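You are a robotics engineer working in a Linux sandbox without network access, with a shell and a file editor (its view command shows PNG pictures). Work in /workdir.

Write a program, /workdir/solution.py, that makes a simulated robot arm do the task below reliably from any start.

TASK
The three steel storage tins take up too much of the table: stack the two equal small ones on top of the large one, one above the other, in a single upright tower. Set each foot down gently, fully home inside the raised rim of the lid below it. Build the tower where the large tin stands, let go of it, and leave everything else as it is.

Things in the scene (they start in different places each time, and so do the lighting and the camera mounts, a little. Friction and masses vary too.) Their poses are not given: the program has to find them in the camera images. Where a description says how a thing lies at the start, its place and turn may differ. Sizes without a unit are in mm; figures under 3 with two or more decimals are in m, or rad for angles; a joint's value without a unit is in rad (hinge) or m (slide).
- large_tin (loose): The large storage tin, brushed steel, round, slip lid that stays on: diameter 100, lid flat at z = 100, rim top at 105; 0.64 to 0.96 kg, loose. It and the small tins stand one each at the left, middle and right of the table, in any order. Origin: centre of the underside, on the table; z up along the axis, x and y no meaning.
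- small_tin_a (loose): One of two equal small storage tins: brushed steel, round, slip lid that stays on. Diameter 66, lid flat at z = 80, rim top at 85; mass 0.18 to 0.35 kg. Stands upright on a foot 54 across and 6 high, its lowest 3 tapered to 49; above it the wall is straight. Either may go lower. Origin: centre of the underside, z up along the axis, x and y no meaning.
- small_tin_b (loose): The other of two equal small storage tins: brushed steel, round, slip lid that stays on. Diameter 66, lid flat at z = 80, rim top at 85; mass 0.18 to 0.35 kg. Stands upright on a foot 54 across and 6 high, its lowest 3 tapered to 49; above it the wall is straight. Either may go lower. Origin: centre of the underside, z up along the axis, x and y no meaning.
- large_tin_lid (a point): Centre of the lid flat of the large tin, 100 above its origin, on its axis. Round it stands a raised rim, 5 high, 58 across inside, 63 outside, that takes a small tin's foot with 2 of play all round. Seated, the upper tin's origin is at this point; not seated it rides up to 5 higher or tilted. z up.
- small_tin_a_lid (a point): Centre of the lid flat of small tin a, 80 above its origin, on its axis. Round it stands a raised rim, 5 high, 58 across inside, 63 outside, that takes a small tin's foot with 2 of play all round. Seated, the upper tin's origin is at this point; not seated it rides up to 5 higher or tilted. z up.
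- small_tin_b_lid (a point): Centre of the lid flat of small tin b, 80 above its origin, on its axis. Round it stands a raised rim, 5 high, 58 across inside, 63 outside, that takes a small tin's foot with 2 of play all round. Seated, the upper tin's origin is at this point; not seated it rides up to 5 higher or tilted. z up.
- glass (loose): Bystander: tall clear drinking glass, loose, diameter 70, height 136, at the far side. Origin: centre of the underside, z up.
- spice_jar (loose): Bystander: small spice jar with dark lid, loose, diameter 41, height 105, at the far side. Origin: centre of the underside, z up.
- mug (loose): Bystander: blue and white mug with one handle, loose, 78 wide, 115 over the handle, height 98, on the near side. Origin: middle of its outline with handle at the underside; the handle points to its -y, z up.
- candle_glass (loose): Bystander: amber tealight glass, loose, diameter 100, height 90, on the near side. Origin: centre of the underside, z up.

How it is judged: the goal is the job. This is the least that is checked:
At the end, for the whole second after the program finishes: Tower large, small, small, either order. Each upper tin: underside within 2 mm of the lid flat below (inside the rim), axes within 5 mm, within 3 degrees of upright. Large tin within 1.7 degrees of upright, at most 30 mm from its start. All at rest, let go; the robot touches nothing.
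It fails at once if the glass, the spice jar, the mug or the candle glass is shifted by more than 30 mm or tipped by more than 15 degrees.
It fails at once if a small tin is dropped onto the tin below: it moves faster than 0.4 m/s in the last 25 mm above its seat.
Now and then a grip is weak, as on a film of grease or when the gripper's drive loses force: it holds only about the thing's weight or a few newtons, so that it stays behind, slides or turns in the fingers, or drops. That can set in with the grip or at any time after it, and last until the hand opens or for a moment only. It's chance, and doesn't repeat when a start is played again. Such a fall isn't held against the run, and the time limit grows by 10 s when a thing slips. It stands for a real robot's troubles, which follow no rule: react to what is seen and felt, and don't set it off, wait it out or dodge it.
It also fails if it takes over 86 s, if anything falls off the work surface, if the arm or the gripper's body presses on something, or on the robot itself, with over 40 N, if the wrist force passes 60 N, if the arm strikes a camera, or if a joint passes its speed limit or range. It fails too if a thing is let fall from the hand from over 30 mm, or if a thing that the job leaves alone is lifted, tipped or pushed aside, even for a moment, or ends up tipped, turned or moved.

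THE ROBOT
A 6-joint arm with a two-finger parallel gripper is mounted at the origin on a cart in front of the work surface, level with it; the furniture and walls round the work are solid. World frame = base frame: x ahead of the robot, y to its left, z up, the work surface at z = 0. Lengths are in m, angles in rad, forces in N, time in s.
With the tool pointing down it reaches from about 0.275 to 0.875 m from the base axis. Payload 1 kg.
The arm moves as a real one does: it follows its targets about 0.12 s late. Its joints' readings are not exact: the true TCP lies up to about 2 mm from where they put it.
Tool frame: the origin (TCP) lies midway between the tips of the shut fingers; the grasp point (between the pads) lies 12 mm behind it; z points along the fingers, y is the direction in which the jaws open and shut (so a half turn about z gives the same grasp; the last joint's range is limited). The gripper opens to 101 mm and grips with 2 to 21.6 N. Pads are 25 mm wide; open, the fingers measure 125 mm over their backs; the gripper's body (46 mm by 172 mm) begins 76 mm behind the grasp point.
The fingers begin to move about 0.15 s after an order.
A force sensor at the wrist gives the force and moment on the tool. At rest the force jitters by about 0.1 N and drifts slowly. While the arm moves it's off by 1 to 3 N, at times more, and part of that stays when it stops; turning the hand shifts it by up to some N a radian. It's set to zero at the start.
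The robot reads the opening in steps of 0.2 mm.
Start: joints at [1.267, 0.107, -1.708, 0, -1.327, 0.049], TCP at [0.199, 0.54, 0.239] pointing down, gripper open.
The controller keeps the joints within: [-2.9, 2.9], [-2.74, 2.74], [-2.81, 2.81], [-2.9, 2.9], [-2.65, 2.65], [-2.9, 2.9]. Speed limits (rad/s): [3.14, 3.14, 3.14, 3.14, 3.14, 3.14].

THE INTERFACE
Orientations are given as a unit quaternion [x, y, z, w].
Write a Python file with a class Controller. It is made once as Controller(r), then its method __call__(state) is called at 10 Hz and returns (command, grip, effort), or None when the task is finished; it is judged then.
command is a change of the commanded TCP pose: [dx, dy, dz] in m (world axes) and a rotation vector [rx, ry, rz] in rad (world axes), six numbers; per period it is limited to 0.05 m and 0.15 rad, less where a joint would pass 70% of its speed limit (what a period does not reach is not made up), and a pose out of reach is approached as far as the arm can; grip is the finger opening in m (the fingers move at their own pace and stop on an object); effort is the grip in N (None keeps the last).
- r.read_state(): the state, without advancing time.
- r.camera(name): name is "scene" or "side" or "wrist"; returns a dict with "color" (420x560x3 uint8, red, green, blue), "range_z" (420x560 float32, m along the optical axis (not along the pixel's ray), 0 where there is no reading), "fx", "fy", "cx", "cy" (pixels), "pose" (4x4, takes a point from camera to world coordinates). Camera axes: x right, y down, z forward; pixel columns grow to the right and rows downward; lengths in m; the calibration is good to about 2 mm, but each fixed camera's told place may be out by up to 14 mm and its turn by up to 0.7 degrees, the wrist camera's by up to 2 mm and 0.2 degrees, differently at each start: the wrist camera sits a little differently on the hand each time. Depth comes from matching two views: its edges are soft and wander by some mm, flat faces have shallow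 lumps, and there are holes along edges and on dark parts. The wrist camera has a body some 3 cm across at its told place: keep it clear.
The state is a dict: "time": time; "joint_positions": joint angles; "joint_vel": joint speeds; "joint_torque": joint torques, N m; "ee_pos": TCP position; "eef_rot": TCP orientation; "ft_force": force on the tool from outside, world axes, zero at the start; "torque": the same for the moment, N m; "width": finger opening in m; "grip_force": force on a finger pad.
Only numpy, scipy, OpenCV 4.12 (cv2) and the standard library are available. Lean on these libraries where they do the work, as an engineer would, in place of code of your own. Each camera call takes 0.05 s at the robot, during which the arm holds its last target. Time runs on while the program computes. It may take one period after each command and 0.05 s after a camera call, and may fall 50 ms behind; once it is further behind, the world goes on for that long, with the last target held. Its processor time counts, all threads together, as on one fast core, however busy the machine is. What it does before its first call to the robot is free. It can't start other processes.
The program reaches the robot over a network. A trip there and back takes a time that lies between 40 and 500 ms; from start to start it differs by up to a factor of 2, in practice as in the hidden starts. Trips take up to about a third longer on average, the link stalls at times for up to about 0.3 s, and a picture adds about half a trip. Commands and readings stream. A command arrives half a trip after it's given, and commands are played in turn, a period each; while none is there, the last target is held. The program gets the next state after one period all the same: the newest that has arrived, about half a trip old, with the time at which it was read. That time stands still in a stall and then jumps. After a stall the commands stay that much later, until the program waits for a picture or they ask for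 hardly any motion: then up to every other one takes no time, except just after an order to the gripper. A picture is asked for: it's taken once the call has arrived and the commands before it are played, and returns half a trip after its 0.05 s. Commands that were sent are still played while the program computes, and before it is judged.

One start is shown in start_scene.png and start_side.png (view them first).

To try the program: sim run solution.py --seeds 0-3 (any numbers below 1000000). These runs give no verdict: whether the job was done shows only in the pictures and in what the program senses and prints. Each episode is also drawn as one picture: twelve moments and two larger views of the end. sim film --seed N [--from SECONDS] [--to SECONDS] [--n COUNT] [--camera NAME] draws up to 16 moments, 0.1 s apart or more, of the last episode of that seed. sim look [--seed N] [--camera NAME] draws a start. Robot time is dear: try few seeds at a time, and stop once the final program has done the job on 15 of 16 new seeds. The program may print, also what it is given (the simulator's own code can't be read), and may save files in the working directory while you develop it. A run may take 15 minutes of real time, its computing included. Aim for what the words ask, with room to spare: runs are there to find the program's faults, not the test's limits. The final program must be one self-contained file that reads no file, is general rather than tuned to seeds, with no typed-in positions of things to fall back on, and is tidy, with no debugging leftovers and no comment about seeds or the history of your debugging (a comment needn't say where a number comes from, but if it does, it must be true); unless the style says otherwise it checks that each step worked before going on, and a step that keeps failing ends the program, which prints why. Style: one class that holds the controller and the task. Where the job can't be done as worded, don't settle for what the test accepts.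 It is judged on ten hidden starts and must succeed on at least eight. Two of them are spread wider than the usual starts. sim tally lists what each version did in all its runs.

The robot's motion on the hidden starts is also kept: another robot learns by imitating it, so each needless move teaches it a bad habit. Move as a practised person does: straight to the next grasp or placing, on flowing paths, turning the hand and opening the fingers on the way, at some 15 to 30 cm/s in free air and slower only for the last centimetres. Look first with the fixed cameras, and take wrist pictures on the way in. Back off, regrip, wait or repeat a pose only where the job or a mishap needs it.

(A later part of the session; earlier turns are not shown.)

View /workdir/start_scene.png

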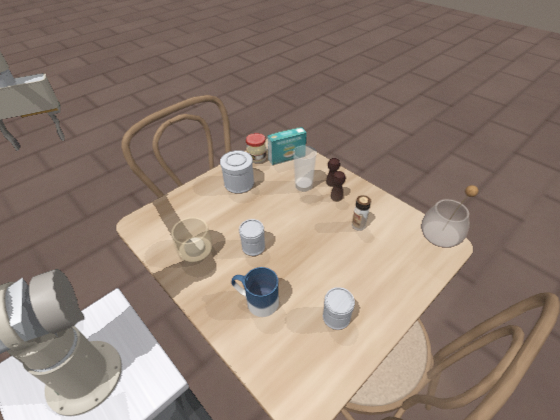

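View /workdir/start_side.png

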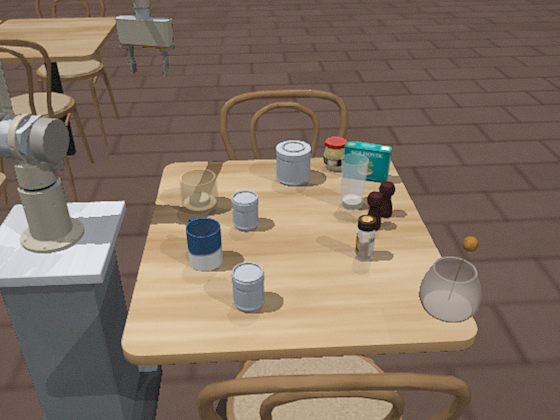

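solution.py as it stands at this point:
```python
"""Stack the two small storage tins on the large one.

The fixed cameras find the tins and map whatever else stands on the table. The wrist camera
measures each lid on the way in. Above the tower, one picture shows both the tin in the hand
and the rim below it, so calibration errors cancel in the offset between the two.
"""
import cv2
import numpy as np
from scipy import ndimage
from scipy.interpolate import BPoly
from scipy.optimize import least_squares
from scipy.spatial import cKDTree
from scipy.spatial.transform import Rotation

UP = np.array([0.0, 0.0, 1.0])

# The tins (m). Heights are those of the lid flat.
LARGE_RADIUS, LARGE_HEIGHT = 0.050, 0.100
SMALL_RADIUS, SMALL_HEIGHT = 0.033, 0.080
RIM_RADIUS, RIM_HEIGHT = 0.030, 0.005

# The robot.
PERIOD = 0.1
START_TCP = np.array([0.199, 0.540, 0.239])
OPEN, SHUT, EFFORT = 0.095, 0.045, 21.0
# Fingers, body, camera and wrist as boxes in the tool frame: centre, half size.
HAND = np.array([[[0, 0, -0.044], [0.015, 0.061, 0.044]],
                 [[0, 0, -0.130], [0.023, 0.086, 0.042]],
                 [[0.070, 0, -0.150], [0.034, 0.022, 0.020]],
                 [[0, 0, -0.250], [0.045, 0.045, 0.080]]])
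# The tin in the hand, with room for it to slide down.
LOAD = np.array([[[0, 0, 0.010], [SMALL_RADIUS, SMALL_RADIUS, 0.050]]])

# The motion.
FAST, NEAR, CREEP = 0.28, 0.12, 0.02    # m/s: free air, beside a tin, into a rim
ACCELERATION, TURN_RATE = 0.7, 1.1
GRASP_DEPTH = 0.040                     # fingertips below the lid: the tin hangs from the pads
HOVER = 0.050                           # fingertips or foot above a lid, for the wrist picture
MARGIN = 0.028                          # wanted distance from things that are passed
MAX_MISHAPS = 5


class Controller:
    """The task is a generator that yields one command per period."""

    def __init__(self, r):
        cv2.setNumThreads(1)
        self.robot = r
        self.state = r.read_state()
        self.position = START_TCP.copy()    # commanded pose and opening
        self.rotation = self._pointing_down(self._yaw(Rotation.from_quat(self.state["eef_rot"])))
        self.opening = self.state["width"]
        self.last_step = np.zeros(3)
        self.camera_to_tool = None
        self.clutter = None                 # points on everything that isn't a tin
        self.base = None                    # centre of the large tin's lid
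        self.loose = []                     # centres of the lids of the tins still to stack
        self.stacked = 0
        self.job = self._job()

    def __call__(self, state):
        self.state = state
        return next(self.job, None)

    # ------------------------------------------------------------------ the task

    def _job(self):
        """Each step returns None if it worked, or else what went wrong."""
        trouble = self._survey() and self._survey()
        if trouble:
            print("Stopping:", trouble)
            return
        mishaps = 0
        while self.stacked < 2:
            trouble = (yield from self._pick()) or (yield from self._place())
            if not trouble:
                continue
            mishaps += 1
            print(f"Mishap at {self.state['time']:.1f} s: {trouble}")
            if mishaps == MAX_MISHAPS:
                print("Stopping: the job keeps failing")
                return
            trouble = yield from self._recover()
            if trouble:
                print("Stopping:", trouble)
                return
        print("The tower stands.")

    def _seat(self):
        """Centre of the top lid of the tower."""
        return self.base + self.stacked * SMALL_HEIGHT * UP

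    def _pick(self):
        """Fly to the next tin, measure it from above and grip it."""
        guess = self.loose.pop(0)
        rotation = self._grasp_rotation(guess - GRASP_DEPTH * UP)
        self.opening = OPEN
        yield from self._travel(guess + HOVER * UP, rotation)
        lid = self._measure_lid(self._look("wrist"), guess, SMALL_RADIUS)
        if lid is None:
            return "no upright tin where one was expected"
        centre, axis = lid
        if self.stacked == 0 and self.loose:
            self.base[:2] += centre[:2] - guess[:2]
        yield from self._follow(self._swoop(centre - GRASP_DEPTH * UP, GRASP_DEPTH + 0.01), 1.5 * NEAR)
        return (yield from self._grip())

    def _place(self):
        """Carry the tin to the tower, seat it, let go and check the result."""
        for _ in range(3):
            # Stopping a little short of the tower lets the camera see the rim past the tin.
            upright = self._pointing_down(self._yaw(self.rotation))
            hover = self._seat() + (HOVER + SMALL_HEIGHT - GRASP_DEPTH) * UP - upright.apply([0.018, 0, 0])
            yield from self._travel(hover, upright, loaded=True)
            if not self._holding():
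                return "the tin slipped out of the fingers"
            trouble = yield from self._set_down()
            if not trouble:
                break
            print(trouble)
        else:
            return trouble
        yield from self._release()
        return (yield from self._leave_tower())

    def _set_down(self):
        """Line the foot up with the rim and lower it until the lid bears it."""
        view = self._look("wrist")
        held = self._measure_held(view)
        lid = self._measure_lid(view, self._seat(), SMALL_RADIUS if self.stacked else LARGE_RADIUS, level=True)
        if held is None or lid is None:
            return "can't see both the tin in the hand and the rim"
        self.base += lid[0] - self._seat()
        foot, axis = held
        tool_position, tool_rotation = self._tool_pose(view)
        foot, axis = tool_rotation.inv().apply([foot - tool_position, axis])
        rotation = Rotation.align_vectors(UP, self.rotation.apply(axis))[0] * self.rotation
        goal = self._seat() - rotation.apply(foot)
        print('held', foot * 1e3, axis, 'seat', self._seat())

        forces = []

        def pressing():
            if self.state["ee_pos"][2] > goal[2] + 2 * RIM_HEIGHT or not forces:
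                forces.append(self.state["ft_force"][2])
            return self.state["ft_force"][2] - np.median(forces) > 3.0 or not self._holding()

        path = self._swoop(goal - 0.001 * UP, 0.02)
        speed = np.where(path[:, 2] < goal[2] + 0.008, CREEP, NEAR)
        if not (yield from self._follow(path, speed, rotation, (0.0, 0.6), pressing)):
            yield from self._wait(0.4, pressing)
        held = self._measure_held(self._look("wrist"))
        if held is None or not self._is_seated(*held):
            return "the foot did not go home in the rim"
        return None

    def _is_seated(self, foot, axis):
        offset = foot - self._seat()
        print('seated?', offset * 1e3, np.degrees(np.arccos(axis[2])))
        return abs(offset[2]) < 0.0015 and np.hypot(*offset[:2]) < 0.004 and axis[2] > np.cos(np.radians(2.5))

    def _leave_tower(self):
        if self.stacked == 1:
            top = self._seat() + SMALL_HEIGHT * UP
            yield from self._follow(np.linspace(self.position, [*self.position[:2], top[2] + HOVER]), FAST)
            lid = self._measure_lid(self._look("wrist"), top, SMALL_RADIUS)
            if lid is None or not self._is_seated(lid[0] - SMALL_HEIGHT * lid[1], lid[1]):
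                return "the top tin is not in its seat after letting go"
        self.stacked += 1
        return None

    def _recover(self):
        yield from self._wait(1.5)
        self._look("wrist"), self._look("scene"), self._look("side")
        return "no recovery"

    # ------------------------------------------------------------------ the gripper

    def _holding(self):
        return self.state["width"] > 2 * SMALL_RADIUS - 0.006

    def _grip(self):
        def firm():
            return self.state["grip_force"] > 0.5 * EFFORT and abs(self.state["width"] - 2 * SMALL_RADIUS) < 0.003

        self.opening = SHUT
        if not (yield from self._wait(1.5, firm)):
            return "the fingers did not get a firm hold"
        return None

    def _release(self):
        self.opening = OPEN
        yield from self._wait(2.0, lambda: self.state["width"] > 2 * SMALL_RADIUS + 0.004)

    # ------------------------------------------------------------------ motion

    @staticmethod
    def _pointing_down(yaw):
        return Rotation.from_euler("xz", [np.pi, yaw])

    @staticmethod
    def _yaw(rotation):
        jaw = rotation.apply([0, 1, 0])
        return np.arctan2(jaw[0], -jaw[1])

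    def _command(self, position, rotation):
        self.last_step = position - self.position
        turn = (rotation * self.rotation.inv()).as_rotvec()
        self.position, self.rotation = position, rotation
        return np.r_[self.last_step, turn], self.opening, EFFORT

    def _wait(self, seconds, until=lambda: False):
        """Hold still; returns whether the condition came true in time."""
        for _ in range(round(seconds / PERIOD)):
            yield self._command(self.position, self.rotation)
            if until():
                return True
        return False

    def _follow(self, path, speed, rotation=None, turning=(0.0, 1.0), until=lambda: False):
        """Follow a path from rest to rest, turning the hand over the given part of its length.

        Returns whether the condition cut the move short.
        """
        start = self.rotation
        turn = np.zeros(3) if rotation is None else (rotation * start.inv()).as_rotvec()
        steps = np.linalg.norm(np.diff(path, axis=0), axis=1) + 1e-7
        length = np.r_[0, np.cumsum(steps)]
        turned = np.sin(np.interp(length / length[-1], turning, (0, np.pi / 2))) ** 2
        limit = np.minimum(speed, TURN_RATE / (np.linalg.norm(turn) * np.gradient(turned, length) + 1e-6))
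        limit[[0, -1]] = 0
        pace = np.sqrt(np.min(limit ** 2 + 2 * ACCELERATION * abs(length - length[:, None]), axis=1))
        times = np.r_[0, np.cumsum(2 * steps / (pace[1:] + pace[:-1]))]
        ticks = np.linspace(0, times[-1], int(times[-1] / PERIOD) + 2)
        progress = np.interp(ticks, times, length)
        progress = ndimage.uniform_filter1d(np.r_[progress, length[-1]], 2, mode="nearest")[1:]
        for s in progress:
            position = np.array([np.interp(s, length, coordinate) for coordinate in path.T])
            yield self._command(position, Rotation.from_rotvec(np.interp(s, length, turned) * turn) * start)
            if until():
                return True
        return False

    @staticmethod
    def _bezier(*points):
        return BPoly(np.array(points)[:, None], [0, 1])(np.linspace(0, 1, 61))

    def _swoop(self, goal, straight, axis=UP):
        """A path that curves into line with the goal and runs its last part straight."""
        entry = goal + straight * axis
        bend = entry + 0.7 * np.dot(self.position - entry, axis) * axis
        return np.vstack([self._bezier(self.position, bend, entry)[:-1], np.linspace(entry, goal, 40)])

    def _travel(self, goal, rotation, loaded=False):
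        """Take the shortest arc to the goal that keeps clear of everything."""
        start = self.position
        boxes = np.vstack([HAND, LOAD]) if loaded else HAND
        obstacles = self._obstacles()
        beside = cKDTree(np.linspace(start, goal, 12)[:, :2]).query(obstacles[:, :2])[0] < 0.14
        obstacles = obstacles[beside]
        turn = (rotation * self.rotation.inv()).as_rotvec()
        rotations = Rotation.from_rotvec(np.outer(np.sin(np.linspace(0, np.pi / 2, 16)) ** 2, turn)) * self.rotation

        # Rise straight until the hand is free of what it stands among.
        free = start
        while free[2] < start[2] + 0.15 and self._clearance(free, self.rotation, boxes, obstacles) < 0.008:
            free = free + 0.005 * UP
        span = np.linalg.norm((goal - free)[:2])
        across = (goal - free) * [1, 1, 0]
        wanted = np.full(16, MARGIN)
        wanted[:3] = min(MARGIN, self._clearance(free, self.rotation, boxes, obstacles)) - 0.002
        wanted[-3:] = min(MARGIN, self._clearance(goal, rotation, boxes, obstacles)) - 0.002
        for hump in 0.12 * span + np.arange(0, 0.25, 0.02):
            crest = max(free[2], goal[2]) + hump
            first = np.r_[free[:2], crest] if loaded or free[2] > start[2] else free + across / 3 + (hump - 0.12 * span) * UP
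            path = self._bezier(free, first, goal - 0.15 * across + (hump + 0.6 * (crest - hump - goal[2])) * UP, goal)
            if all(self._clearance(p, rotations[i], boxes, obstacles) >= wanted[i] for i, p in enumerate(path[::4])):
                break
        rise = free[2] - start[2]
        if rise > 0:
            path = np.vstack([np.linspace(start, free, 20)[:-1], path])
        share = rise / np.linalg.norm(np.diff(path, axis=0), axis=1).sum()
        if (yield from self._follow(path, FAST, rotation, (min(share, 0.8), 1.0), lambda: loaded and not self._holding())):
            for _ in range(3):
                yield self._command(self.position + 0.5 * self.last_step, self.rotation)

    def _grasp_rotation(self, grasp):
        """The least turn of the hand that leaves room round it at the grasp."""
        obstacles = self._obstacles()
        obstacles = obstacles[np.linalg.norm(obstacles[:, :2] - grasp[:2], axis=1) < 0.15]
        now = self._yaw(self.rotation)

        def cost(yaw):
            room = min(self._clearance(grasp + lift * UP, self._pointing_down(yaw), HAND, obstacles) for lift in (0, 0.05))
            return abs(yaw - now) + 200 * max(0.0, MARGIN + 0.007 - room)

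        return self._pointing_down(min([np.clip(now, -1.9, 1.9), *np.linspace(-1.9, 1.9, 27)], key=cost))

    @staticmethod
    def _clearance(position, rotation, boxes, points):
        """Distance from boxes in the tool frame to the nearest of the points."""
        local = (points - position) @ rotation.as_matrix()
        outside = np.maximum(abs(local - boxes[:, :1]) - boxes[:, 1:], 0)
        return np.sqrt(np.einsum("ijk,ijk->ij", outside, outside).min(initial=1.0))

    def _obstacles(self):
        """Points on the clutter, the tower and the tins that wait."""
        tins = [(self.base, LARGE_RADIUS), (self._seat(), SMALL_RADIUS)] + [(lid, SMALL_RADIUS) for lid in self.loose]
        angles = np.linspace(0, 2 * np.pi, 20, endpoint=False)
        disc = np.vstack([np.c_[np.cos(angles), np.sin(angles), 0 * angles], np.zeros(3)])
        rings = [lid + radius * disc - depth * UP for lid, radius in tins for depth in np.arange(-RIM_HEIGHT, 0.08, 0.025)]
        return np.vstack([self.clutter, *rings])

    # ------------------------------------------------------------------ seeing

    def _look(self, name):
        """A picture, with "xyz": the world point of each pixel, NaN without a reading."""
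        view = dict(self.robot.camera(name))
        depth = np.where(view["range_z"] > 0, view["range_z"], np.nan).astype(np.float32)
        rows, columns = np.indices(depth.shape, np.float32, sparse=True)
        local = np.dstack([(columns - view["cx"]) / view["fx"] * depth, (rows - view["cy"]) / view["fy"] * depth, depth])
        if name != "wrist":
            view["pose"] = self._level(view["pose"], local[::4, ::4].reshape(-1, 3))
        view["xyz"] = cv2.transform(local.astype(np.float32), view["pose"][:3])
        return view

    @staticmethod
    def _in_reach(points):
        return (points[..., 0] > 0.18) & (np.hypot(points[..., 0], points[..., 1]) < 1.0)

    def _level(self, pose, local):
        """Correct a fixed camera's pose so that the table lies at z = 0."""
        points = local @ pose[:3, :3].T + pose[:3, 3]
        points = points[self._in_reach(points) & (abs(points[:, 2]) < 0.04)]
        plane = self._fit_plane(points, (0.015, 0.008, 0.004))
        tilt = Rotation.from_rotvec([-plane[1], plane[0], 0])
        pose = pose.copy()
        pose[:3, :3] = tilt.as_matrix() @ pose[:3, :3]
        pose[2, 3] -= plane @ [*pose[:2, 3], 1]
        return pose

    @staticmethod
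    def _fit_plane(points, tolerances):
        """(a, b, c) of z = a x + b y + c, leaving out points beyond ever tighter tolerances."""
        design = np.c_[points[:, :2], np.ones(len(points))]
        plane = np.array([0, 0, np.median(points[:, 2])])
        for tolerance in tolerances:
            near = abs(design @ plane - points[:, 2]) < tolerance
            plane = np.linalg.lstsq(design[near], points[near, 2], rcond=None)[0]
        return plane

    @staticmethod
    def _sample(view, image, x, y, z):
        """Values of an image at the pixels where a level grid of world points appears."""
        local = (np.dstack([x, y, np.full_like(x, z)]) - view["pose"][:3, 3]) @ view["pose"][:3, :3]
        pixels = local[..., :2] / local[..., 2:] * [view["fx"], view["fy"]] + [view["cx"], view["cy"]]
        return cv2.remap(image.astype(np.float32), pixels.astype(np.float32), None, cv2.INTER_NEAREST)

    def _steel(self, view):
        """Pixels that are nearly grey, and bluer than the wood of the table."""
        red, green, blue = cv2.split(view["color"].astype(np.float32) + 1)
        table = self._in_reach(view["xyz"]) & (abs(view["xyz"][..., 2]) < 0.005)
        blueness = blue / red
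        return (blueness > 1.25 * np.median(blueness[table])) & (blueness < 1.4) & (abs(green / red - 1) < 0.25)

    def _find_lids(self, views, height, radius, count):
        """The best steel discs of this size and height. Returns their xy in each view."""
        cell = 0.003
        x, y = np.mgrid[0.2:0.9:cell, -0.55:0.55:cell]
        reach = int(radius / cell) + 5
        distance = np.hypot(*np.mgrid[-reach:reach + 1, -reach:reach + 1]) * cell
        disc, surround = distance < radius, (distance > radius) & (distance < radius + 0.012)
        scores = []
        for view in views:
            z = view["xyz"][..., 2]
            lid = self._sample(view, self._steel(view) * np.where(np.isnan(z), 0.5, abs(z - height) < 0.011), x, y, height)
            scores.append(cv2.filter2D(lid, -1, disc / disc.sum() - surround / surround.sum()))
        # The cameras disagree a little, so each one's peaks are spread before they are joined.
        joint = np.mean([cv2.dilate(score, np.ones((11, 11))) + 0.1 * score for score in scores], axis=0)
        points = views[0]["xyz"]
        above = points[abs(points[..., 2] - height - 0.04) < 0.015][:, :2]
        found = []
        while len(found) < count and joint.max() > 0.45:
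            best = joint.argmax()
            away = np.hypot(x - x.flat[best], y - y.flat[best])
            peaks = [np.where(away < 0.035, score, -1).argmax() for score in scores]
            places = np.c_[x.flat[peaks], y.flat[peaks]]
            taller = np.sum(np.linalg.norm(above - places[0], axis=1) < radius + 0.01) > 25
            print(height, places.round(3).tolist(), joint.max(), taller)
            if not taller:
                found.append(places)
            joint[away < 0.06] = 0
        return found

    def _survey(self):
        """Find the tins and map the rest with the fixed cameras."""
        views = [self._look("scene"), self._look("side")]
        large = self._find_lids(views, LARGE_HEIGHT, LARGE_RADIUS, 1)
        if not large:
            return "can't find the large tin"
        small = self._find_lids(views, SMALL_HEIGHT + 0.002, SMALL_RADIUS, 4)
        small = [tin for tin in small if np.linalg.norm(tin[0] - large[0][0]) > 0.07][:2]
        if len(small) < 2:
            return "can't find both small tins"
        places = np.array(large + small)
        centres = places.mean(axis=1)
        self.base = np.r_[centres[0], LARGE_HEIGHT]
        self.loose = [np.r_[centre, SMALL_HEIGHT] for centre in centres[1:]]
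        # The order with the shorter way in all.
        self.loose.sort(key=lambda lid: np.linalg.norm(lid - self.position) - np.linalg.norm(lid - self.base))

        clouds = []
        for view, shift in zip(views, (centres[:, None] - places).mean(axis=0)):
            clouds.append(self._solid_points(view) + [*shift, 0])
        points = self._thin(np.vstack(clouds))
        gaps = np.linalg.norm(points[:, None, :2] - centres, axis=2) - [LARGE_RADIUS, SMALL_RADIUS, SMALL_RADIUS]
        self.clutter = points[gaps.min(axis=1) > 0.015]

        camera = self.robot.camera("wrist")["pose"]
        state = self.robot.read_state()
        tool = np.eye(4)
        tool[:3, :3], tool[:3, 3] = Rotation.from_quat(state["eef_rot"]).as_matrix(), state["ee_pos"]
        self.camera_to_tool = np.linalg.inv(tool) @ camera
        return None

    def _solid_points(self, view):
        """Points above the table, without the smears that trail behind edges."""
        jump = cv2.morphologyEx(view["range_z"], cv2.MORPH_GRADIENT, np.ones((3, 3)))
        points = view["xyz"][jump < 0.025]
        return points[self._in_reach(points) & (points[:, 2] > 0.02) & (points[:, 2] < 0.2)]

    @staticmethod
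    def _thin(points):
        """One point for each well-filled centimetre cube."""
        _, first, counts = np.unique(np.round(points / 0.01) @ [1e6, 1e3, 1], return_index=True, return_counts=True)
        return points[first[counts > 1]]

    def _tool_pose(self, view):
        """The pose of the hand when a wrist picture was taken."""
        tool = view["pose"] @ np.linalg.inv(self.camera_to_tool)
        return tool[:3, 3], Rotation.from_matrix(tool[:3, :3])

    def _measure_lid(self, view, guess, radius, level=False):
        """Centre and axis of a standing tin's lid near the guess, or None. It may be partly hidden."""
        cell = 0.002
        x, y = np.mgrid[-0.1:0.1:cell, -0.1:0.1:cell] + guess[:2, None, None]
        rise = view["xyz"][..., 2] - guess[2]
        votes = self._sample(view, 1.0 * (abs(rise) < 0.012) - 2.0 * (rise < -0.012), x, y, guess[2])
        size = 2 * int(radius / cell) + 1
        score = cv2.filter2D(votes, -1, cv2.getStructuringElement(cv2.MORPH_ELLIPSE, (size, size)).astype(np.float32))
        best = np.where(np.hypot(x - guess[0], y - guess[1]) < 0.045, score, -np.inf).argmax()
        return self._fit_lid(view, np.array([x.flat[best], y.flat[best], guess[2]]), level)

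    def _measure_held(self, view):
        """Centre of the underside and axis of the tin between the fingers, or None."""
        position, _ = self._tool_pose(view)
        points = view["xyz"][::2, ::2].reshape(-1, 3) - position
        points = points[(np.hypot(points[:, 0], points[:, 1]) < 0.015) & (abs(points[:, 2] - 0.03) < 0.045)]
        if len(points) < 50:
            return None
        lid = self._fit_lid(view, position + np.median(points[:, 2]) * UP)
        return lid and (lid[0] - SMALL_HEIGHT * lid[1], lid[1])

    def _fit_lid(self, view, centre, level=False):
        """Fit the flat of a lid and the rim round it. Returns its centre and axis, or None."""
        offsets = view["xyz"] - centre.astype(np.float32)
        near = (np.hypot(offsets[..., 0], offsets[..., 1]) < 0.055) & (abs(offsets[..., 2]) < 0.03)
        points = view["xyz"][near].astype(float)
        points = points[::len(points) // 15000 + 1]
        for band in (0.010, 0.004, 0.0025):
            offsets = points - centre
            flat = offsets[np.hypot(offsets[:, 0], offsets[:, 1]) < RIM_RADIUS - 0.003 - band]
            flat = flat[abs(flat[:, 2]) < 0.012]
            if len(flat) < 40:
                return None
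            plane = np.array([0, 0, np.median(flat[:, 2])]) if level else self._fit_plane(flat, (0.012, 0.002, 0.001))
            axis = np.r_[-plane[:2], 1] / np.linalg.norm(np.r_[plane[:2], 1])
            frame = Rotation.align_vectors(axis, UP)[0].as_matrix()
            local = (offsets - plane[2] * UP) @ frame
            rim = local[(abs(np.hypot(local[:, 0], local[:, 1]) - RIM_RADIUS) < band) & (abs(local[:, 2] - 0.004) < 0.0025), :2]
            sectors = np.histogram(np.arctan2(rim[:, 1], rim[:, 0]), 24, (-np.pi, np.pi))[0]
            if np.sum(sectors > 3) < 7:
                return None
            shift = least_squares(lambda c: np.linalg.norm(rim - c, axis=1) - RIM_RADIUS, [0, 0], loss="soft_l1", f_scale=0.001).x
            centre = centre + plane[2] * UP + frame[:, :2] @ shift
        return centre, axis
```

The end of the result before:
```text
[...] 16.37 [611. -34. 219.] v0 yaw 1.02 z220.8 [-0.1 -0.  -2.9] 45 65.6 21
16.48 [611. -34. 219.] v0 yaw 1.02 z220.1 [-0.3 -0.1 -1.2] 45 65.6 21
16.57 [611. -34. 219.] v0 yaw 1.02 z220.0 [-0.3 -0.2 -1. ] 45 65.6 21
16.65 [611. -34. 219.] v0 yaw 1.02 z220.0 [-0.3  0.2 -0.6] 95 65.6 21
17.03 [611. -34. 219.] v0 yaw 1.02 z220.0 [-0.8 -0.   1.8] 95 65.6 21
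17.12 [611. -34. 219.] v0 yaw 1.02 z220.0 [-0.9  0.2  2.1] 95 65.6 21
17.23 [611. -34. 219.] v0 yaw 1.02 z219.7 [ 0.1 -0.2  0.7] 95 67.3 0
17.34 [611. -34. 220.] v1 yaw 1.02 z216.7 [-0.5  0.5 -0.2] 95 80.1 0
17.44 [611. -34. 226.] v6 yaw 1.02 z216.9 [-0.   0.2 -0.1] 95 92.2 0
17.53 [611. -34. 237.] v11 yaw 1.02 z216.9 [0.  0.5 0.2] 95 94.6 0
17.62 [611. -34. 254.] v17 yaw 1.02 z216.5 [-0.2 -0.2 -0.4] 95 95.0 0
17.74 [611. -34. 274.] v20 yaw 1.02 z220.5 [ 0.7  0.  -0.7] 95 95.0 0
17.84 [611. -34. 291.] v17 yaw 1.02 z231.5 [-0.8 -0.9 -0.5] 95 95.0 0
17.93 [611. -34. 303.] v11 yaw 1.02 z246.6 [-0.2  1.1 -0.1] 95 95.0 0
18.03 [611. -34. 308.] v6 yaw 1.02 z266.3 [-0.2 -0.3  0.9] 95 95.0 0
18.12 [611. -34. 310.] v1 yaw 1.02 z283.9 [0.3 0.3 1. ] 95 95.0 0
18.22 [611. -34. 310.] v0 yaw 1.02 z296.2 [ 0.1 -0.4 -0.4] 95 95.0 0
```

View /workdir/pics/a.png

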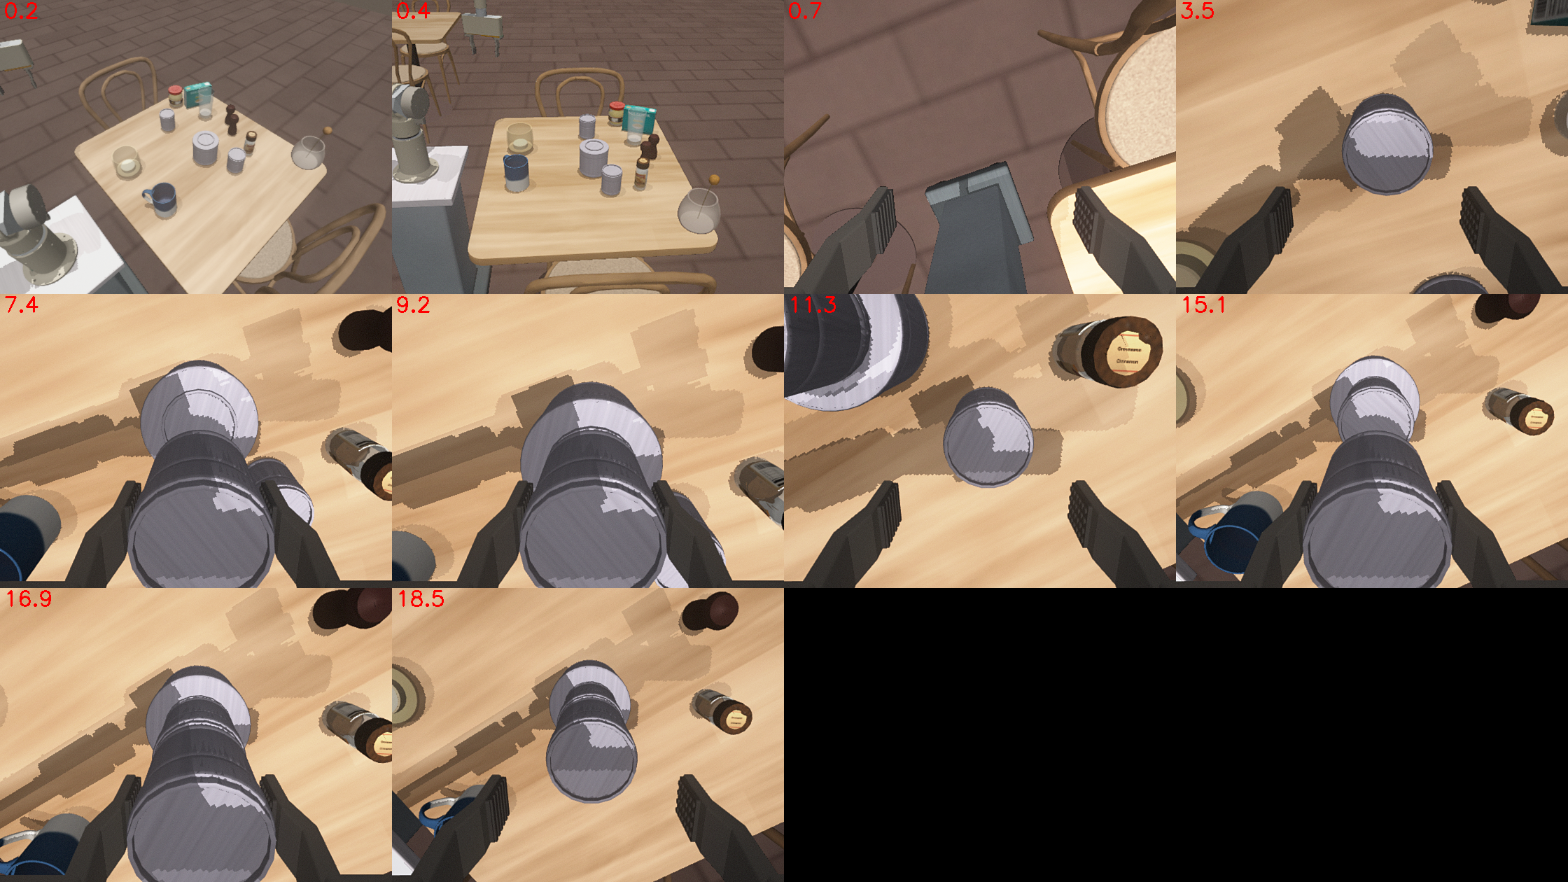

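```bash
cd /workdir; cat > kin.py <<'E'
import pickle,glob,numpy as np
A=[];b=[]
for f in glob.glob('data/r_*'):
  for st,*_ in pickle.load(open(f,'rb'))[0]:
    q=st['joint_positions'];p=st['ee_pos'];r=p[0]*np.cos(q[0])+p[1]*np.sin(q[0]);a=q[1];c=q[1]-q[2]
    A+=[[np.sin(a),np.cos(a),np.sin(c),np.cos(c),1,0],[np.cos(a),-np.sin(a),np.cos(c),-np.sin(c),0,1]];b+=[r,p[2]]
x=np.linalg.lstsq(A,b,rcond=None)[0];print(x,np.std(A@x-b))
E
python3 kin.py
cat > ed.py <<'E'
s=open('solution.py').read()
def between(a,b,new):
    global s
    i=s.index(a);j=s.index(b,i);s=s[:i]+new+s[j:]
def rep(a,b):
    global s
    assert s.count(a)==1,a;s=s.replace(a,b)
rep("RIM_RADIUS, RIM_HEIGHT = 0.030, 0.005\n","""RIM_RADIUS, RIM_HEIGHT = 0.030, 0.005
# Half section of a small tin from foot to lid: radius, height.
PROFILE = 0.001 * np.array([[0, 0], [24.5, 0], [27, 3], [27, 6], [33, 6], [33, 80],
                            [31.5, 80], [31.5, 85], [29, 85], [29, 80], [0, 80]])
""")
rep("[[[0, 0, 0.010], [SMALL_RADIUS, SMALL_RADIUS, 0.050]]]","[[[0, 0, 0.005], [SMALL_RADIUS, SMALL_RADIUS, 0.050]]]")
rep("OPEN, SHUT,","PAD = 0.012                             # from the fingertips back to the grasp point\nOPEN, SHUT,")
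rep("MAX_MISHAPS = 5","MAX_MISHAPS = 6")
rep("        self.clutter = None ","        self.shifts = None                  # correction of each fixed camera's place\n        self.registered = False             # whether the wrist camera has corrected the map\n        self.clutter = None ")
rep("        self.stacked = 0\n","        self.vacated = None                 # the spot on the table that a tin was last taken from\n        self.stacked = 0\n")
rep("(yield from self._pick()) or (yield from self._place())","yield from self._stack_next()")
between("    def _pick(self)","    # ------------------------------------------------------------------ motion",'''    def _is_seated(self, lid):
        """Whether the small tin with this lid (centre, axis) is fully home on the tower."""
        if lid is None:
            return False
        centre, axis = lid
        offset = centre - SMALL_HEIGHT * axis - self._seat()
        return abs(offset[2]) < 0.0015 and np.hypot(*offset[:2]) < 0.0045 and axis[2] > np.cos(np.radians(2.5))

    def _stack_next(self):
        """Fly to the next tin, measure it from above, grip it and put it on the tower."""
        guess = self.loose.pop(0)
        view = yield from self._look_down_on(guess)
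        lid = self._measure_lid(view, guess, SMALL_RADIUS)
        on_table = guess[2] < LARGE_HEIGHT
        if lid is None and on_table:
            return (yield from self._stand_up(view, guess))
        if lid is None:
            return "can't make out the tin on the tower"
        if self._is_seated(lid):
            self.stacked += 1
            return None

        centre, axis = lid
        if not self.registered:
            self._register((centre - guess) * [1, 1, 0])
        if on_table:
            self.vacated, axis = centre - SMALL_HEIGHT * UP, UP
        rotation = Rotation.align_vectors(axis, UP)[0] * self.rotation
        path = self._swoop(centre - GRASP_DEPTH * axis, GRASP_DEPTH + 0.01, axis)
        yield from self._follow(path, NEAR, rotation, (0.0, 0.5))
        return (yield from self._grip()) or (yield from self._place())

    def _look_down_on(self, lid):
        self.opening = OPEN
        yield from self._travel(lid + HOVER * UP, self._grasp_rotation(lid - GRASP_DEPTH * UP))
        return self._look("wrist")

    def _place(self):
        """Carry the tin to the tower, seat it, let go and check the result."""
        # Standing off to one side lets the camera see more of the rim past the tin.
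        for standoff in (0.008, 0.025, 0.04):
            upright = self._pointing_down(self._yaw(self.rotation))
            hover = self._seat() + (HOVER + SMALL_HEIGHT - GRASP_DEPTH) * UP - upright.apply([standoff, 0, 0])
            yield from self._travel(hover, upright, loaded=True)
            view = self._look("wrist") if self._holding() else None
            if not self._holding():
                return "the tin slipped out of the fingers"
            held = self._measure_held(view)
            below = self._measure_lid(view, self._seat(), SMALL_RADIUS if self.stacked else LARGE_RADIUS, level=True)
            if held is None or below is None:
                print("Can't see both the tin in the hand and the rim below it")
                continue
            moved = below[0] - self._seat()
            if self.stacked and (abs(moved[2]) > 0.0025 or np.hypot(*moved[:2]) > 0.008):
                self.stacked = 0
                return "the lower small tin has shifted"
            self.base += moved
            yield from self._lower_into_rim(view, *held)
            if self._is_seated(self._measure_held(self._look("wrist"))):
                return (yield from self._let_go_on_tower())
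            print("The foot did not go home in the rim")
        return "can't seat the tin"

    def _lower_into_rim(self, view, centre, axis):
        """Bring the tin upright and its foot onto the seat, however it sits in the hand."""
        tool_position, tool_rotation = self._tool_pose(view)
        foot, axis = tool_rotation.inv().apply([centre - SMALL_HEIGHT * axis - tool_position, axis])
        rotation = Rotation.align_vectors(UP, self.rotation.apply(axis))[0] * self.rotation
        yield from self._lower(self._seat() - rotation.apply(foot), rotation)

    def _let_go_on_tower(self):
        top = self._seat() + SMALL_HEIGHT * UP
        if not (yield from self._release()):
            return "the fingers did not open"
        if self.stacked == 1:
            yield from self._rise_to(top[2] + HOVER)
        if not self._is_seated(self._fit_lid(self._look("wrist"), top)):
            return "the tin is not in its seat after letting go"
        self.stacked += 1
        return None

    # ------------------------------------------------------------------ mishaps

    def _recover(self):
        """Empty the hand, then find out with the fixed cameras where the small tins are now."""
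        if self._holding() and self.position[2] > LARGE_HEIGHT:
            yield from self._put_on_table(self.vacated + (SMALL_HEIGHT - GRASP_DEPTH) * UP,
                                          self._grasp_rotation(self.vacated + GRASP_DEPTH * UP))
        self.opening = OPEN
        at_tower = np.linalg.norm((self.position - self.base)[:2]) < 0.1
        yield from self._rise_to(at_tower * self._seat()[2] + SMALL_HEIGHT + HOVER)

        views = [self._look("scene"), self._look("side")]
        points = self._thin(np.vstack([self._solid_points(view, self._steel(view)) + shift
                                       for view, shift in zip(views, self.shifts)]))
        points = points[self._distances(self.position, self.rotation, HAND, points) > 0.015]
        on_tower = np.linalg.norm((points - self.base)[:, :2], axis=1) < LARGE_RADIUS + 0.012
        storeys = sum(np.sum(abs(points[on_tower, 2] - LARGE_HEIGHT - (i + 0.65) * SMALL_HEIGHT) < 0.02) > 12 for i in (0, 1))
        self.stacked = min(self.stacked, storeys)
        self.loose = [self.base + i * SMALL_HEIGHT * UP for i in range(storeys, self.stacked, -1)]

        tops = points[~on_tower & (abs(points[:, 2] - 0.072) < 0.025), :2]
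        tops = tops[cKDTree(self.clutter[:, :2]).query(tops)[0] > 0.012]
        found = []
        while len(found) < 2 - storeys and len(tops):
            crowd = cKDTree(tops).query_ball_point(tops, 0.04, return_length=True)
            if crowd.max() < 15:
                break
            tin = np.linalg.norm(tops - tops[crowd.argmax()], axis=1) < 0.06
            found.append(np.r_[tops[tin].mean(axis=0), SMALL_HEIGHT])
            tops = tops[~tin]
        self.loose += sorted(found, key=self._detour)
        if len(found) < 2 - storeys:
            return "a small tin is nowhere to be seen"
        return None

    def _put_on_table(self, goal, rotation):
        yield from self._travel(goal + HOVER * UP, rotation, loaded=True)
        if self._holding():
            yield from self._lower(goal, rotation, doubt=0.004)
            yield from self._release()

    def _stand_up(self, view, guess):
        """Grip a fallen tin with the hand leaning to its lid end, turn it upright and set it down."""
        fallen = self._measure_fallen(view, guess)
        if fallen is None:
            return "no tin on its foot or its side where one was expected"
        plan = self._plan_stand_up(*fallen)
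        if plan is None:
            return "no room to stand the fallen tin up"
        rotation, spot, final = plan
        back = rotation.apply(-UP)
        yield from self._travel(fallen[0] + 0.08 * back, rotation)
        yield from self._settle()
        again = self._measure_fallen(self._look("wrist"), fallen[0])
        if again is None or np.linalg.norm(again[0] - fallen[0]) > 0.025 or again[1] @ fallen[1] < 0.95:
            return "the fallen tin does not lie as it did"
        rotation = Rotation.align_vectors(again[1], fallen[1])[0] * rotation
        yield from self._follow(self._swoop(again[0] - PAD * back, 0.06, back), NEAR, rotation, (0.0, 0.4))
        trouble = yield from self._grip()
        if trouble:
            return trouble
        back = final.apply(-UP)
        yield from self._put_on_table(spot + BALANCE * UP - PAD * back, final)
        if self.opening == SHUT:
            return "the tin slipped out of the fingers"
        yield from self._follow(np.linspace(self.position, self.position + 0.02 * back + 0.07 * UP), FAST)
        self.loose.insert(0, spot + SMALL_HEIGHT * UP)
        return None

    def _plan_stand_up(self, middle, axis):
        """The hand's rotation at the grasp, a spot to set the tin down and the rotation there, or None."""
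        obstacles = self._obstacles()

        def room(grasp, rotation):
            forward, outward = rotation.apply(UP), grasp[:2] / np.linalg.norm(grasp[:2])
            wrist = np.linalg.norm((grasp - 0.28 * forward)[:2])
            # Pointing out along the forearm would take the wrist through its singularity.
            straight = forward @ np.r_[0.707 * outward, -0.707] > np.cos(0.4)
            camera = grasp + rotation.apply(HAND[2, 0])
            if straight or not 0.3 < wrist < 0.85 or camera[2] < 0.07 or abs(self._yaw(rotation)) > 2.2:
                return 0.0
            near = obstacles[np.linalg.norm(obstacles - grasp + 0.1 * forward, axis=1) < 0.22]
            return min(MARGIN, self._clearance(grasp + PAD * forward, rotation, np.vstack([HAND, LOAD]), near))

        here = middle - SMALL_RADIUS * UP
        spots = [here] if self.vacated is None else np.linspace(here, self.vacated, 4)
        quarter_turn = Rotation.align_vectors(UP, axis)[0]
        heading = np.arctan2(axis[1], axis[0])
        best, best_merit = None, -np.inf
        for lean, flip in product((0.5, 0.35, 0.22, 0.65), (0, np.pi)):
            rotation = quarter_turn ** -lean * self._pointing_down(heading + flip)
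            at_grasp = room(middle, rotation)
            if at_grasp < 0.006:
                continue
            for spot, swing in product(spots, (0, -0.6, 0.6, -1.2, 1.2)):
                final = Rotation.from_rotvec(swing * UP) * quarter_turn * rotation
                at_spot = room(spot + BALANCE * UP, final)
                effort = (abs(swing) + 4 * abs(lean - 0.5) + 5 * np.linalg.norm(spot - here)
                          + 0.5 * abs(self._yaw(rotation) - self._yaw(self.rotation)))
                merit = 300 * (at_grasp + at_spot) - effort
                if at_spot > 0.012 and merit > best_merit:
                    best, best_merit = (rotation, spot, final), merit
        return best

    # ------------------------------------------------------------------ the gripper

    def _holding(self):
        return self.opening == SHUT and self.state["width"] > 2 * SMALL_RADIUS - 0.006

    def _grip(self):
        def closed_on_tin():
            return self.state["grip_force"] > 1.0 and abs(self.state["width"] - 2 * SMALL_RADIUS) < 0.002

        self.opening = SHUT
        if not (yield from self._wait(1.5, closed_on_tin)):
            return "the fingers did not close on the tin"
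        return None

    def _release(self):
        self.opening = OPEN
        return (yield from self._wait(2.0, lambda: self.state["width"] > 2 * SMALL_RADIUS + 0.001))

''')
rep("import cv2\n","from itertools import product\n\nimport cv2\n")
rep("# Half section","BALANCE = 0.044                         # height of the point where a fallen tin is gripped\n# Half section")
rep("FAST, NEAR, CREEP = 0.28, 0.12, 0.02 ","FAST, NEAR, CREEP = 0.28, 0.16, 0.02 ")
rep('''    @staticmethod
    def _bezier''','''    def _turns(self, rotation, shares):
        """Rotations on the way to the given one. The yaw never passes the back of the last joint's range."""
        yaws = np.array([self._yaw(self.rotation), self._yaw(rotation)])
        leans = [(self._pointing_down(yaw).inv() * end).as_rotvec() for yaw, end in zip(yaws, (self.rotation, rotation))]
        weights = np.c_[1 - shares, shares]
        return Rotation.from_rotvec(np.outer(weights @ yaws, UP)) * self._pointing_down(0) * Rotation.from_rotvec(weights @ leans)

    def _settle(self):
        """Let the arm come to rest and take its pose as the commanded one, in case it fell short."""
        yield from self._wait(0.3)
        yield from self._wait(1.0, lambda: abs(self.state["joint_vel"]).max() < 0.03)
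        if np.linalg.norm(self.state["ee_pos"] - self.position) > 0.004:
            self.position, self.rotation = self.state["ee_pos"].copy(), Rotation.from_quat(self.state["eef_rot"])

    def _rise_to(self, height):
        if height > self.position[2] + 0.005:
            yield from self._follow(np.linspace(self.position, [*self.position[:2], height]), FAST)

    def _lower(self, goal, rotation, doubt=0.0006):
        """Lower the held tin until it is borne. The height of the goal is known to within the doubt."""
        slow = goal[2] + RIM_HEIGHT + 0.003
        hanging = [self.state["ft_force"][2]]

        def borne():
            height, force = self.state["ee_pos"][2], self.state["ft_force"][2]
            if height > slow:
                hanging.append(force)
            return force - np.median(hanging) > (1.5 if height < goal[2] + doubt else 3.0)

        path = self._swoop(goal - doubt * UP, 0.4 * max(self.position[2] - goal[2], 0.005))
        if (yield from self._follow(path, np.where(path[:, 2] < slow, CREEP, NEAR), rotation, (0.0, 0.6), borne)) \\
                or (yield from self._wait(0.5, borne)):
            # The arm presses ever harder while its target is out of reach, so take back the overrun.
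            yield self._command(np.r_[self.position[:2], max(self.position[2], self.state["ee_pos"][2] - 0.0002)], self.rotation)

    @staticmethod
    def _bezier''')
rep('''        start = self.rotation
        turn = np.zeros(3) if rotation is None else (rotation * start.inv()).as_rotvec()
''','''        rotation = self.rotation if rotation is None else rotation
        stages = self._turns(rotation, np.linspace(0, 1, 5))
        angle = (stages[1:] * stages[:-1].inv()).magnitude().sum()
''')
rep("np.linalg.norm(turn) * np.gradient","angle * np.gradient")
rep('''        for s in progress:
            position = np.array([np.interp(s, length, coordinate) for coordinate in path.T])
            yield self._command(position, Rotation.from_rotvec(np.interp(s, length, turned) * turn) * start)
''','''        positions = np.column_stack([np.interp(progress, length, coordinate) for coordinate in path.T])
        for position, stage in zip(positions, self._turns(rotation, np.interp(progress, length, turned))):
            yield self._command(position, stage)
''')
between("    def _travel(","    def _grasp_rotation",'''    def _travel(self, goal, rotation, loaded=False):
        """Move through free air. With a tin in the hand, brake as soon as it is lost."""
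        path, turning = self._route(goal, rotation, loaded)
        if (yield from self._follow(path, FAST, rotation, turning, lambda: loaded and not self._holding())):
            for _ in range(3):
                yield self._command(self.position + 0.5 * self.last_step, self.rotation)

    def _route(self, goal, rotation, loaded):
        """The lowest arc to the goal that keeps clear of everything, and the part of it to turn in."""
        start = self.position
        boxes = np.vstack([HAND, LOAD]) if loaded else HAND
        obstacles = self._obstacles()
        lean = max(np.hypot(*end.apply(UP)[:2]) for end in (self.rotation, rotation))
        obstacles = obstacles[cKDTree(np.linspace(start, goal, 12)[:, :2]).query(obstacles[:, :2])[0] < 0.14 + 0.2 * lean]

        # Rise straight until the hand and its load are free of what they stand among.
        free = start + (0.025 if loaded and start[2] < LARGE_HEIGHT else 0.0) * UP
        while free[2] < start[2] + 0.15 and self._clearance(free, self.rotation, boxes, obstacles) < 0.004:
            free = free + 0.005 * UP
        rise = free[2] - start[2]
        across = (goal - free) * [1, 1, 0]
        bow = 0.1 * np.linalg.norm(across)
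        ends = [(free, self._clearance(free, self.rotation, boxes, obstacles)),
                (goal, self._clearance(goal, rotation, boxes, obstacles))]

        def is_clear(position, stage):
            wanted = min(MARGIN, *(room - 0.003 + 0.25 * np.linalg.norm((position - end)[:2]) for end, room in ends))
            return self._clearance(position, stage, boxes, obstacles) >= wanted

        for extra in np.arange(0, 0.2, 0.015):
            first = np.r_[free[:2], max(free[2], goal[2]) + bow] if rise else free + across / 3
            second = goal - 0.15 * across + (bow + 0.6 * max(free[2] - goal[2], 0)) * UP
            arc = self._bezier(free, first + 1.5 * extra * UP, second + extra * UP, goal)
            length = np.r_[0, np.cumsum(np.linalg.norm(np.diff(arc, axis=0), axis=1) + 1e-7)]
            if all(map(is_clear, arc[::4], self._turns(rotation, np.sin(length[::4] / length[-1] * np.pi / 2) ** 2))):
                break
        path = np.vstack([np.linspace(start, free, 20)[:-1], arc]) if rise else arc
        return path, (min(rise / (rise + length[-1]), 0.8), 1.0)

''')
between("    @staticmethod\n    def _clearance","    def _obstacles",'''    @staticmethod
    def _distances(position, rotation, boxes, points):
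        """Distance of each point from the nearest of some boxes in the tool frame."""
        local = (points - position) @ rotation.as_matrix()
        outside = np.maximum(abs(local - boxes[:, :1]) - boxes[:, 1:], 0)
        return np.sqrt(np.einsum("ijk,ijk->ij", outside, outside).min(axis=0))

    def _clearance(self, position, rotation, boxes, points):
        return self._distances(position, rotation, boxes, points).min(initial=1.0)

    def _detour(self, lid):
        """Taking first the tin for which this is least makes the whole way shortest."""
        return np.linalg.norm(lid - self.position) - np.linalg.norm(lid - self.base)

''')
rep("        view = dict(self.robot.camera(name))\n","        view = dict(self.robot.camera(name))\n        self.state = self.robot.read_state()\n")
rep("            print(height, places.round(3).tolist(), joint.max(), taller)\n","")
between("        self.loose = [np.r_[centre, SMALL","        gaps =",'''        self.loose = sorted((np.r_[centre, SMALL_HEIGHT] for centre in centres[1:]), key=self._detour)
        self.shifts = np.c_[(centres[:, None] - places).mean(axis=0), np.zeros(2)]
        points = self._thin(np.vstack([self._solid_points(view) + shift for view, shift in zip(views, self.shifts)]))
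''')
between('        camera = self.robot.camera("wrist")',"    @staticmethod\n    def _thin",'''        camera = self._look("wrist")["pose"]
        tool = np.eye(4)
        tool[:3, :3], tool[:3, 3] = Rotation.from_quat(self.state["eef_rot"]).as_matrix(), self.state["ee_pos"]
        self.camera_to_tool = np.linalg.inv(tool) @ camera
        return None

    def _register(self, shift):
        """Move all that the fixed cameras saw by their error, as the wrist camera found it."""
        for points in (self.base, self.clutter, self.shifts, *self.loose):
            points += shift
        self.registered = True

    def _solid_points(self, view, mask=True):
        """Points above the table, without the smears that trail behind edges."""
        jump = cv2.morphologyEx(view["range_z"], cv2.MORPH_GRADIENT, np.ones((3, 3)))
        points = view["xyz"][(jump < 0.025) & mask]
        points = points[self._in_reach(points) & (points[:, 2] > 0.02) & (points[:, 2] < 0.27)]
        return points[self._distances(self.position, self.rotation, HAND, points) > 0.03]

''')
rep("        points = points[self._distances(self.position, self.rotation, HAND, points) > 0.015]\n","")
rep('"""Centre of the underside and axis of the tin between','"""Centre and axis of the lid of the tin between')
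rep('''        lid = self._fit_lid(view, position + np.median(points[:, 2]) * UP)
        return lid and (lid[0] - SMALL_HEIGHT * lid[1], lid[1])
''','''        return self._fit_lid(view, position + np.median(points[:, 2]) * UP)

    def _measure_fallen(self, view, guess):
        """Grasp point and direction from foot to lid of a tin that lies near the guess, or None."""
        heights = view["xyz"][..., 2]
        table = np.median(heights[abs(heights) < 0.01])
        points = self._solid_points(view, heights < 0.075, gap=0.005)
        points = points[(np.linalg.norm((points - guess)[:, :2], axis=1) < 0.09) & (points[:, 2] > 0.035)]
        points = points[::len(points) // 1500 + 1]
        points = points[cKDTree(self._obstacles()[:, :2]).query(points[:, :2])[0] > 0.01]
        if len(points) < 200:
            return None
        edges = np.diff(PROFILE, axis=0)

        def misfit(pose, points):
            offsets = points - [*pose[:2], table + SMALL_RADIUS]
            along = offsets[:, :2] @ [np.cos(pose[2]), np.sin(pose[2])]
            section = np.c_[np.sqrt(abs(np.sum(offsets ** 2, axis=1) - along ** 2)), along + BALANCE][:, None] - PROFILE[:-1]
            share = np.clip(np.sum(section * edges, axis=2) / np.sum(edges ** 2, axis=1), 0, 1)
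            return np.linalg.norm(section - share[..., None] * edges, axis=2).min(axis=1)

        def best_fit(starts, points):
            fits = [least_squares(misfit, start, args=(points,), loss="cauchy", f_scale=0.002,
                                  x_scale=[0.01, 0.01, 0.3], max_nfev=20) for start in starts]
            return min(fits, key=lambda fit: fit.cost)

        middle = np.median(points[:, :2], axis=0)
        rough = best_fit([[*middle, heading] for heading in np.arange(4) * np.pi / 4], points[::6]).x
        fit = best_fit([rough, rough + [0, 0, np.pi]], points)
        if np.mean(fit.fun < 0.002) < 0.7:
            return None
        return np.r_[fit.x[:2], table + SMALL_RADIUS], np.array([np.cos(fit.x[2]), np.sin(fit.x[2]), 0])
''')
rep('''view, mask=True):
        """Points above the table, without''','''view, mask=True, gap=0.03):
        """Points above the table and a gap away from the hand, without''')
rep("HAND, points) > 0.03]","HAND, points) > gap]")
open('solution.py','w').write(s)
t=open('devtail.py').read()
t+='''    def _is_seated(s, lid):
        if lid and lid[0][2] > .12: print('  seat?', ((lid[0] - .08 * lid[1] - s._seat()) * 1e3).round(1), np.degrees(np.arccos(lid[1][2])).round(1))
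        return super()._is_seated(lid)
    def _measure_fallen(s, *a):
        o = super()._measure_fallen(*a); print('  fallen', s.state['time'], o); return o
    def _recover(s):
        o = yield from super()._recover(); print('  rec', s.stacked, s.loose); return o
    def _grasp_rotation(s, g):
        R = super()._grasp_rotation(g); print('  yaw %.2f room %.3f' % (s._yaw(R), s._clearance(g, R, HAND, s._obstacles()))); return R
'''
open('devtail.py','w').write(t)
E
python3 ed.py
cat > drop.py <<'E'
    n = 0
    def tamper(s, o):
        if s.n >= 0 and (s.n or s._holding() and s.position[2] > .13):
            s.n += 1
            if s.opening == OPEN: s.n = -1
            else: return o[0], o[1] if s.n < 2 else (.070 if s.n < 4 else o[1]), 2.0
        return o
E
cat solution.py devtail.py > dev.py; cat solution.py devtail.py drop.py > devdrop.py; sim run dev.py --seeds 5-7;  sim run devdrop.py --seeds 0-1
```

```text
[ 4.08991122e-01 -2.53581329e-04  5.47679962e-01  1.23863109e-03
 -5.60059345e-05 -3.48483305e-02] 0.0009388184854054191
seed 5: ran (20.87 s, 0.07 s of it while the program computed)
  peaks (forces smoothed over 0.04 s; joint_speed as a share of its limit): {'wrist_N': 4.63, 'joint_speed': 0.18}
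  printed:
      yaw 1.22 room 0.060
    Can't see both the tin in the hand and the rim below it
      seat? [ 0.3 -0.9 -0.3] 0.1
      seat? [ 0.2 -0.9 -0.4] 0.2
      yaw 1.75 room 0.037
      seat? [ 0.2 -0.8 -0.5] 0.1
      seat? [ 0.3 -0.7 -0.5] 0.2
    The tower stands.
    /workdir/data/r_1353912.pkl
seed 6: ran (19.98 s, 0.07 s of it while the program computed)
  peaks (forces smoothed over 0.04 s; joint_speed as a share of its limit): {'wrist_N': 4.19, 'joint_speed': 0.17}
  printed:
      yaw 0.88 room 0.041
      seat? [ 0.1 -0.7 -0.3] 0.1
      seat? [ 0.1 -0.7 -0.3] 0.2
      yaw 0.88 room 0.068
      seat? [ 0.1 -0.5 -0.3] 0.2
      seat? [-0.5 -0.5 -0.3] 0.1
    The tower stands.
    /workdir/data/r_1442801.pkl
seed 7: ran (22.02 s, 0.07 s of it while the program computed)
  peaks (forces smoothed over 0.04 s; joint_speed as a share of its limit): {'wrist_N': 4.26, 'joint_speed': 0.22}
  printed:
      yaw 1.22 room 0.127
    Can't see both the tin in the hand and the rim below it
      seat? [ 0.2 -0.2 -0.4] 0.1
      seat? [ 0.1 -0.3 -0.5] 0.2
      yaw 1.02 room 0.039
      seat? [-0.1 -0.2 -0.6] 0.1
      seat? [-0.3 -0.2 -0.4] 0.2
    The tower stands.
    /workdir/data/r_1085997.pkl
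seed 5 drawn, picture: /workdir/pics/film_9_5.png
seed 6 drawn, picture: /workdir/pics/film_9_6.png
seed 7 drawn, picture: /workdir/pics/film_9_7.png
3 run
seed 0: ran (13.28 s, 0.74 s of it while the program computed)
  peaks (forces smoothed over 0.04 s; joint_speed as a share of its limit): {'wrist_N': 4.53, 'joint_speed': 0.16}
  printed:
      yaw 1.22 room 0.071
    Mishap at 6.2 s: the tin slipped out of the fingers
      rec 0 [array([0.5444, 0.1603, 0.08  ]), array([ 0.6038, -0.0562,  0.08  ])]
      yaw 1.22 room 0.062
      fallen 7.8667 (array([0.5406, 0.1567, 0.0346]), array([-0.9715,  0.2371,  0.    ]))
    Mishap at 7.9 s: no room to stand the fallen tin up
      rec 0 [array([0.5432, 0.158 , 0.08  ]), array([ 0.6067, -0.0576,  0.08  ])]
      yaw 1.22 room 0.064
      fallen 8.8333 (array([0.541 , 0.1567, 0.0346]), array([-0.9711,  0.2386,  0.    ]))
    Mishap at 8.8 s: no room to stand the fallen tin up
      rec 0 [array([0.5449, 0.1571, 0.08  ]), array([ 0.6034, -0.0544,  0.08  ])]
      yaw 1.22 room 0.062
      fallen 9.8333 (array([0.5407, 0.1568, 0.0346]), array([-0.9725,  0.2329,  0.    ]))
    Mishap at 9.8 s: no room to stand the fallen tin up
      rec 0 [array([0.5467, 0.1564, 0.08  ]), array([ 0.6056, -0.0563,  0.08  ])]
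      yaw 1.22 room 0.061
      fallen 10.8 (array([0.541 , 0.1567, 0.0346]), array([-0.9728,  0.2316,  0.    ]))
    Mishap at 10.8 s: no room to stand the fallen tin up
      rec 0 [array([0.5443, 0.1558, 0.08  ]), array([ 0.6043, -0.0572,  0.08  ])]
      yaw 1.22 room 0.063
      fallen 11.7417 (array([0.5405, 0.1568, 0.0346]), array([-0.9716,  0.2366,  0.    ]))
    Mishap at 11.7 s: no room to stand the fallen tin up
    Stopping: the job keeps failing
    /workdir/data/r_1246709.pkl
seed 1: ran (26.72 s, 0.06 s of it while the program computed)
  peaks (forces smoothed over 0.04 s; joint_speed as a share of its limit): {'wrist_N': 5.22, 'joint_speed': 0.22}
  printed:
      yaw 1.22 room 0.135
    Mishap at 7.4 s: the tin slipped out of the fingers
      rec 0 [array([ 0.5631, -0.2659,  0.08  ]), array([0.5043, 0.1225, 0.08  ])]
      yaw 1.22 room 0.131
      seat? [ 0.3 -0.1 -0. ] 0.1
      seat? [ 0.4 -0.1 -0.1] 0.1
      yaw 1.22 room 0.035
      seat? [ 0.1 -0.2 -0.2] 0.1
      seat? [-0.8 -0.2 -0.2] 0.4
    The tower stands.
    /workdir/data/r_1443029.pkl
seed 0 drawn, picture: /workdir/pics/film_11_0.png
seed 1 drawn, picture: /workdir/pics/film_11_1.png
2 run
```

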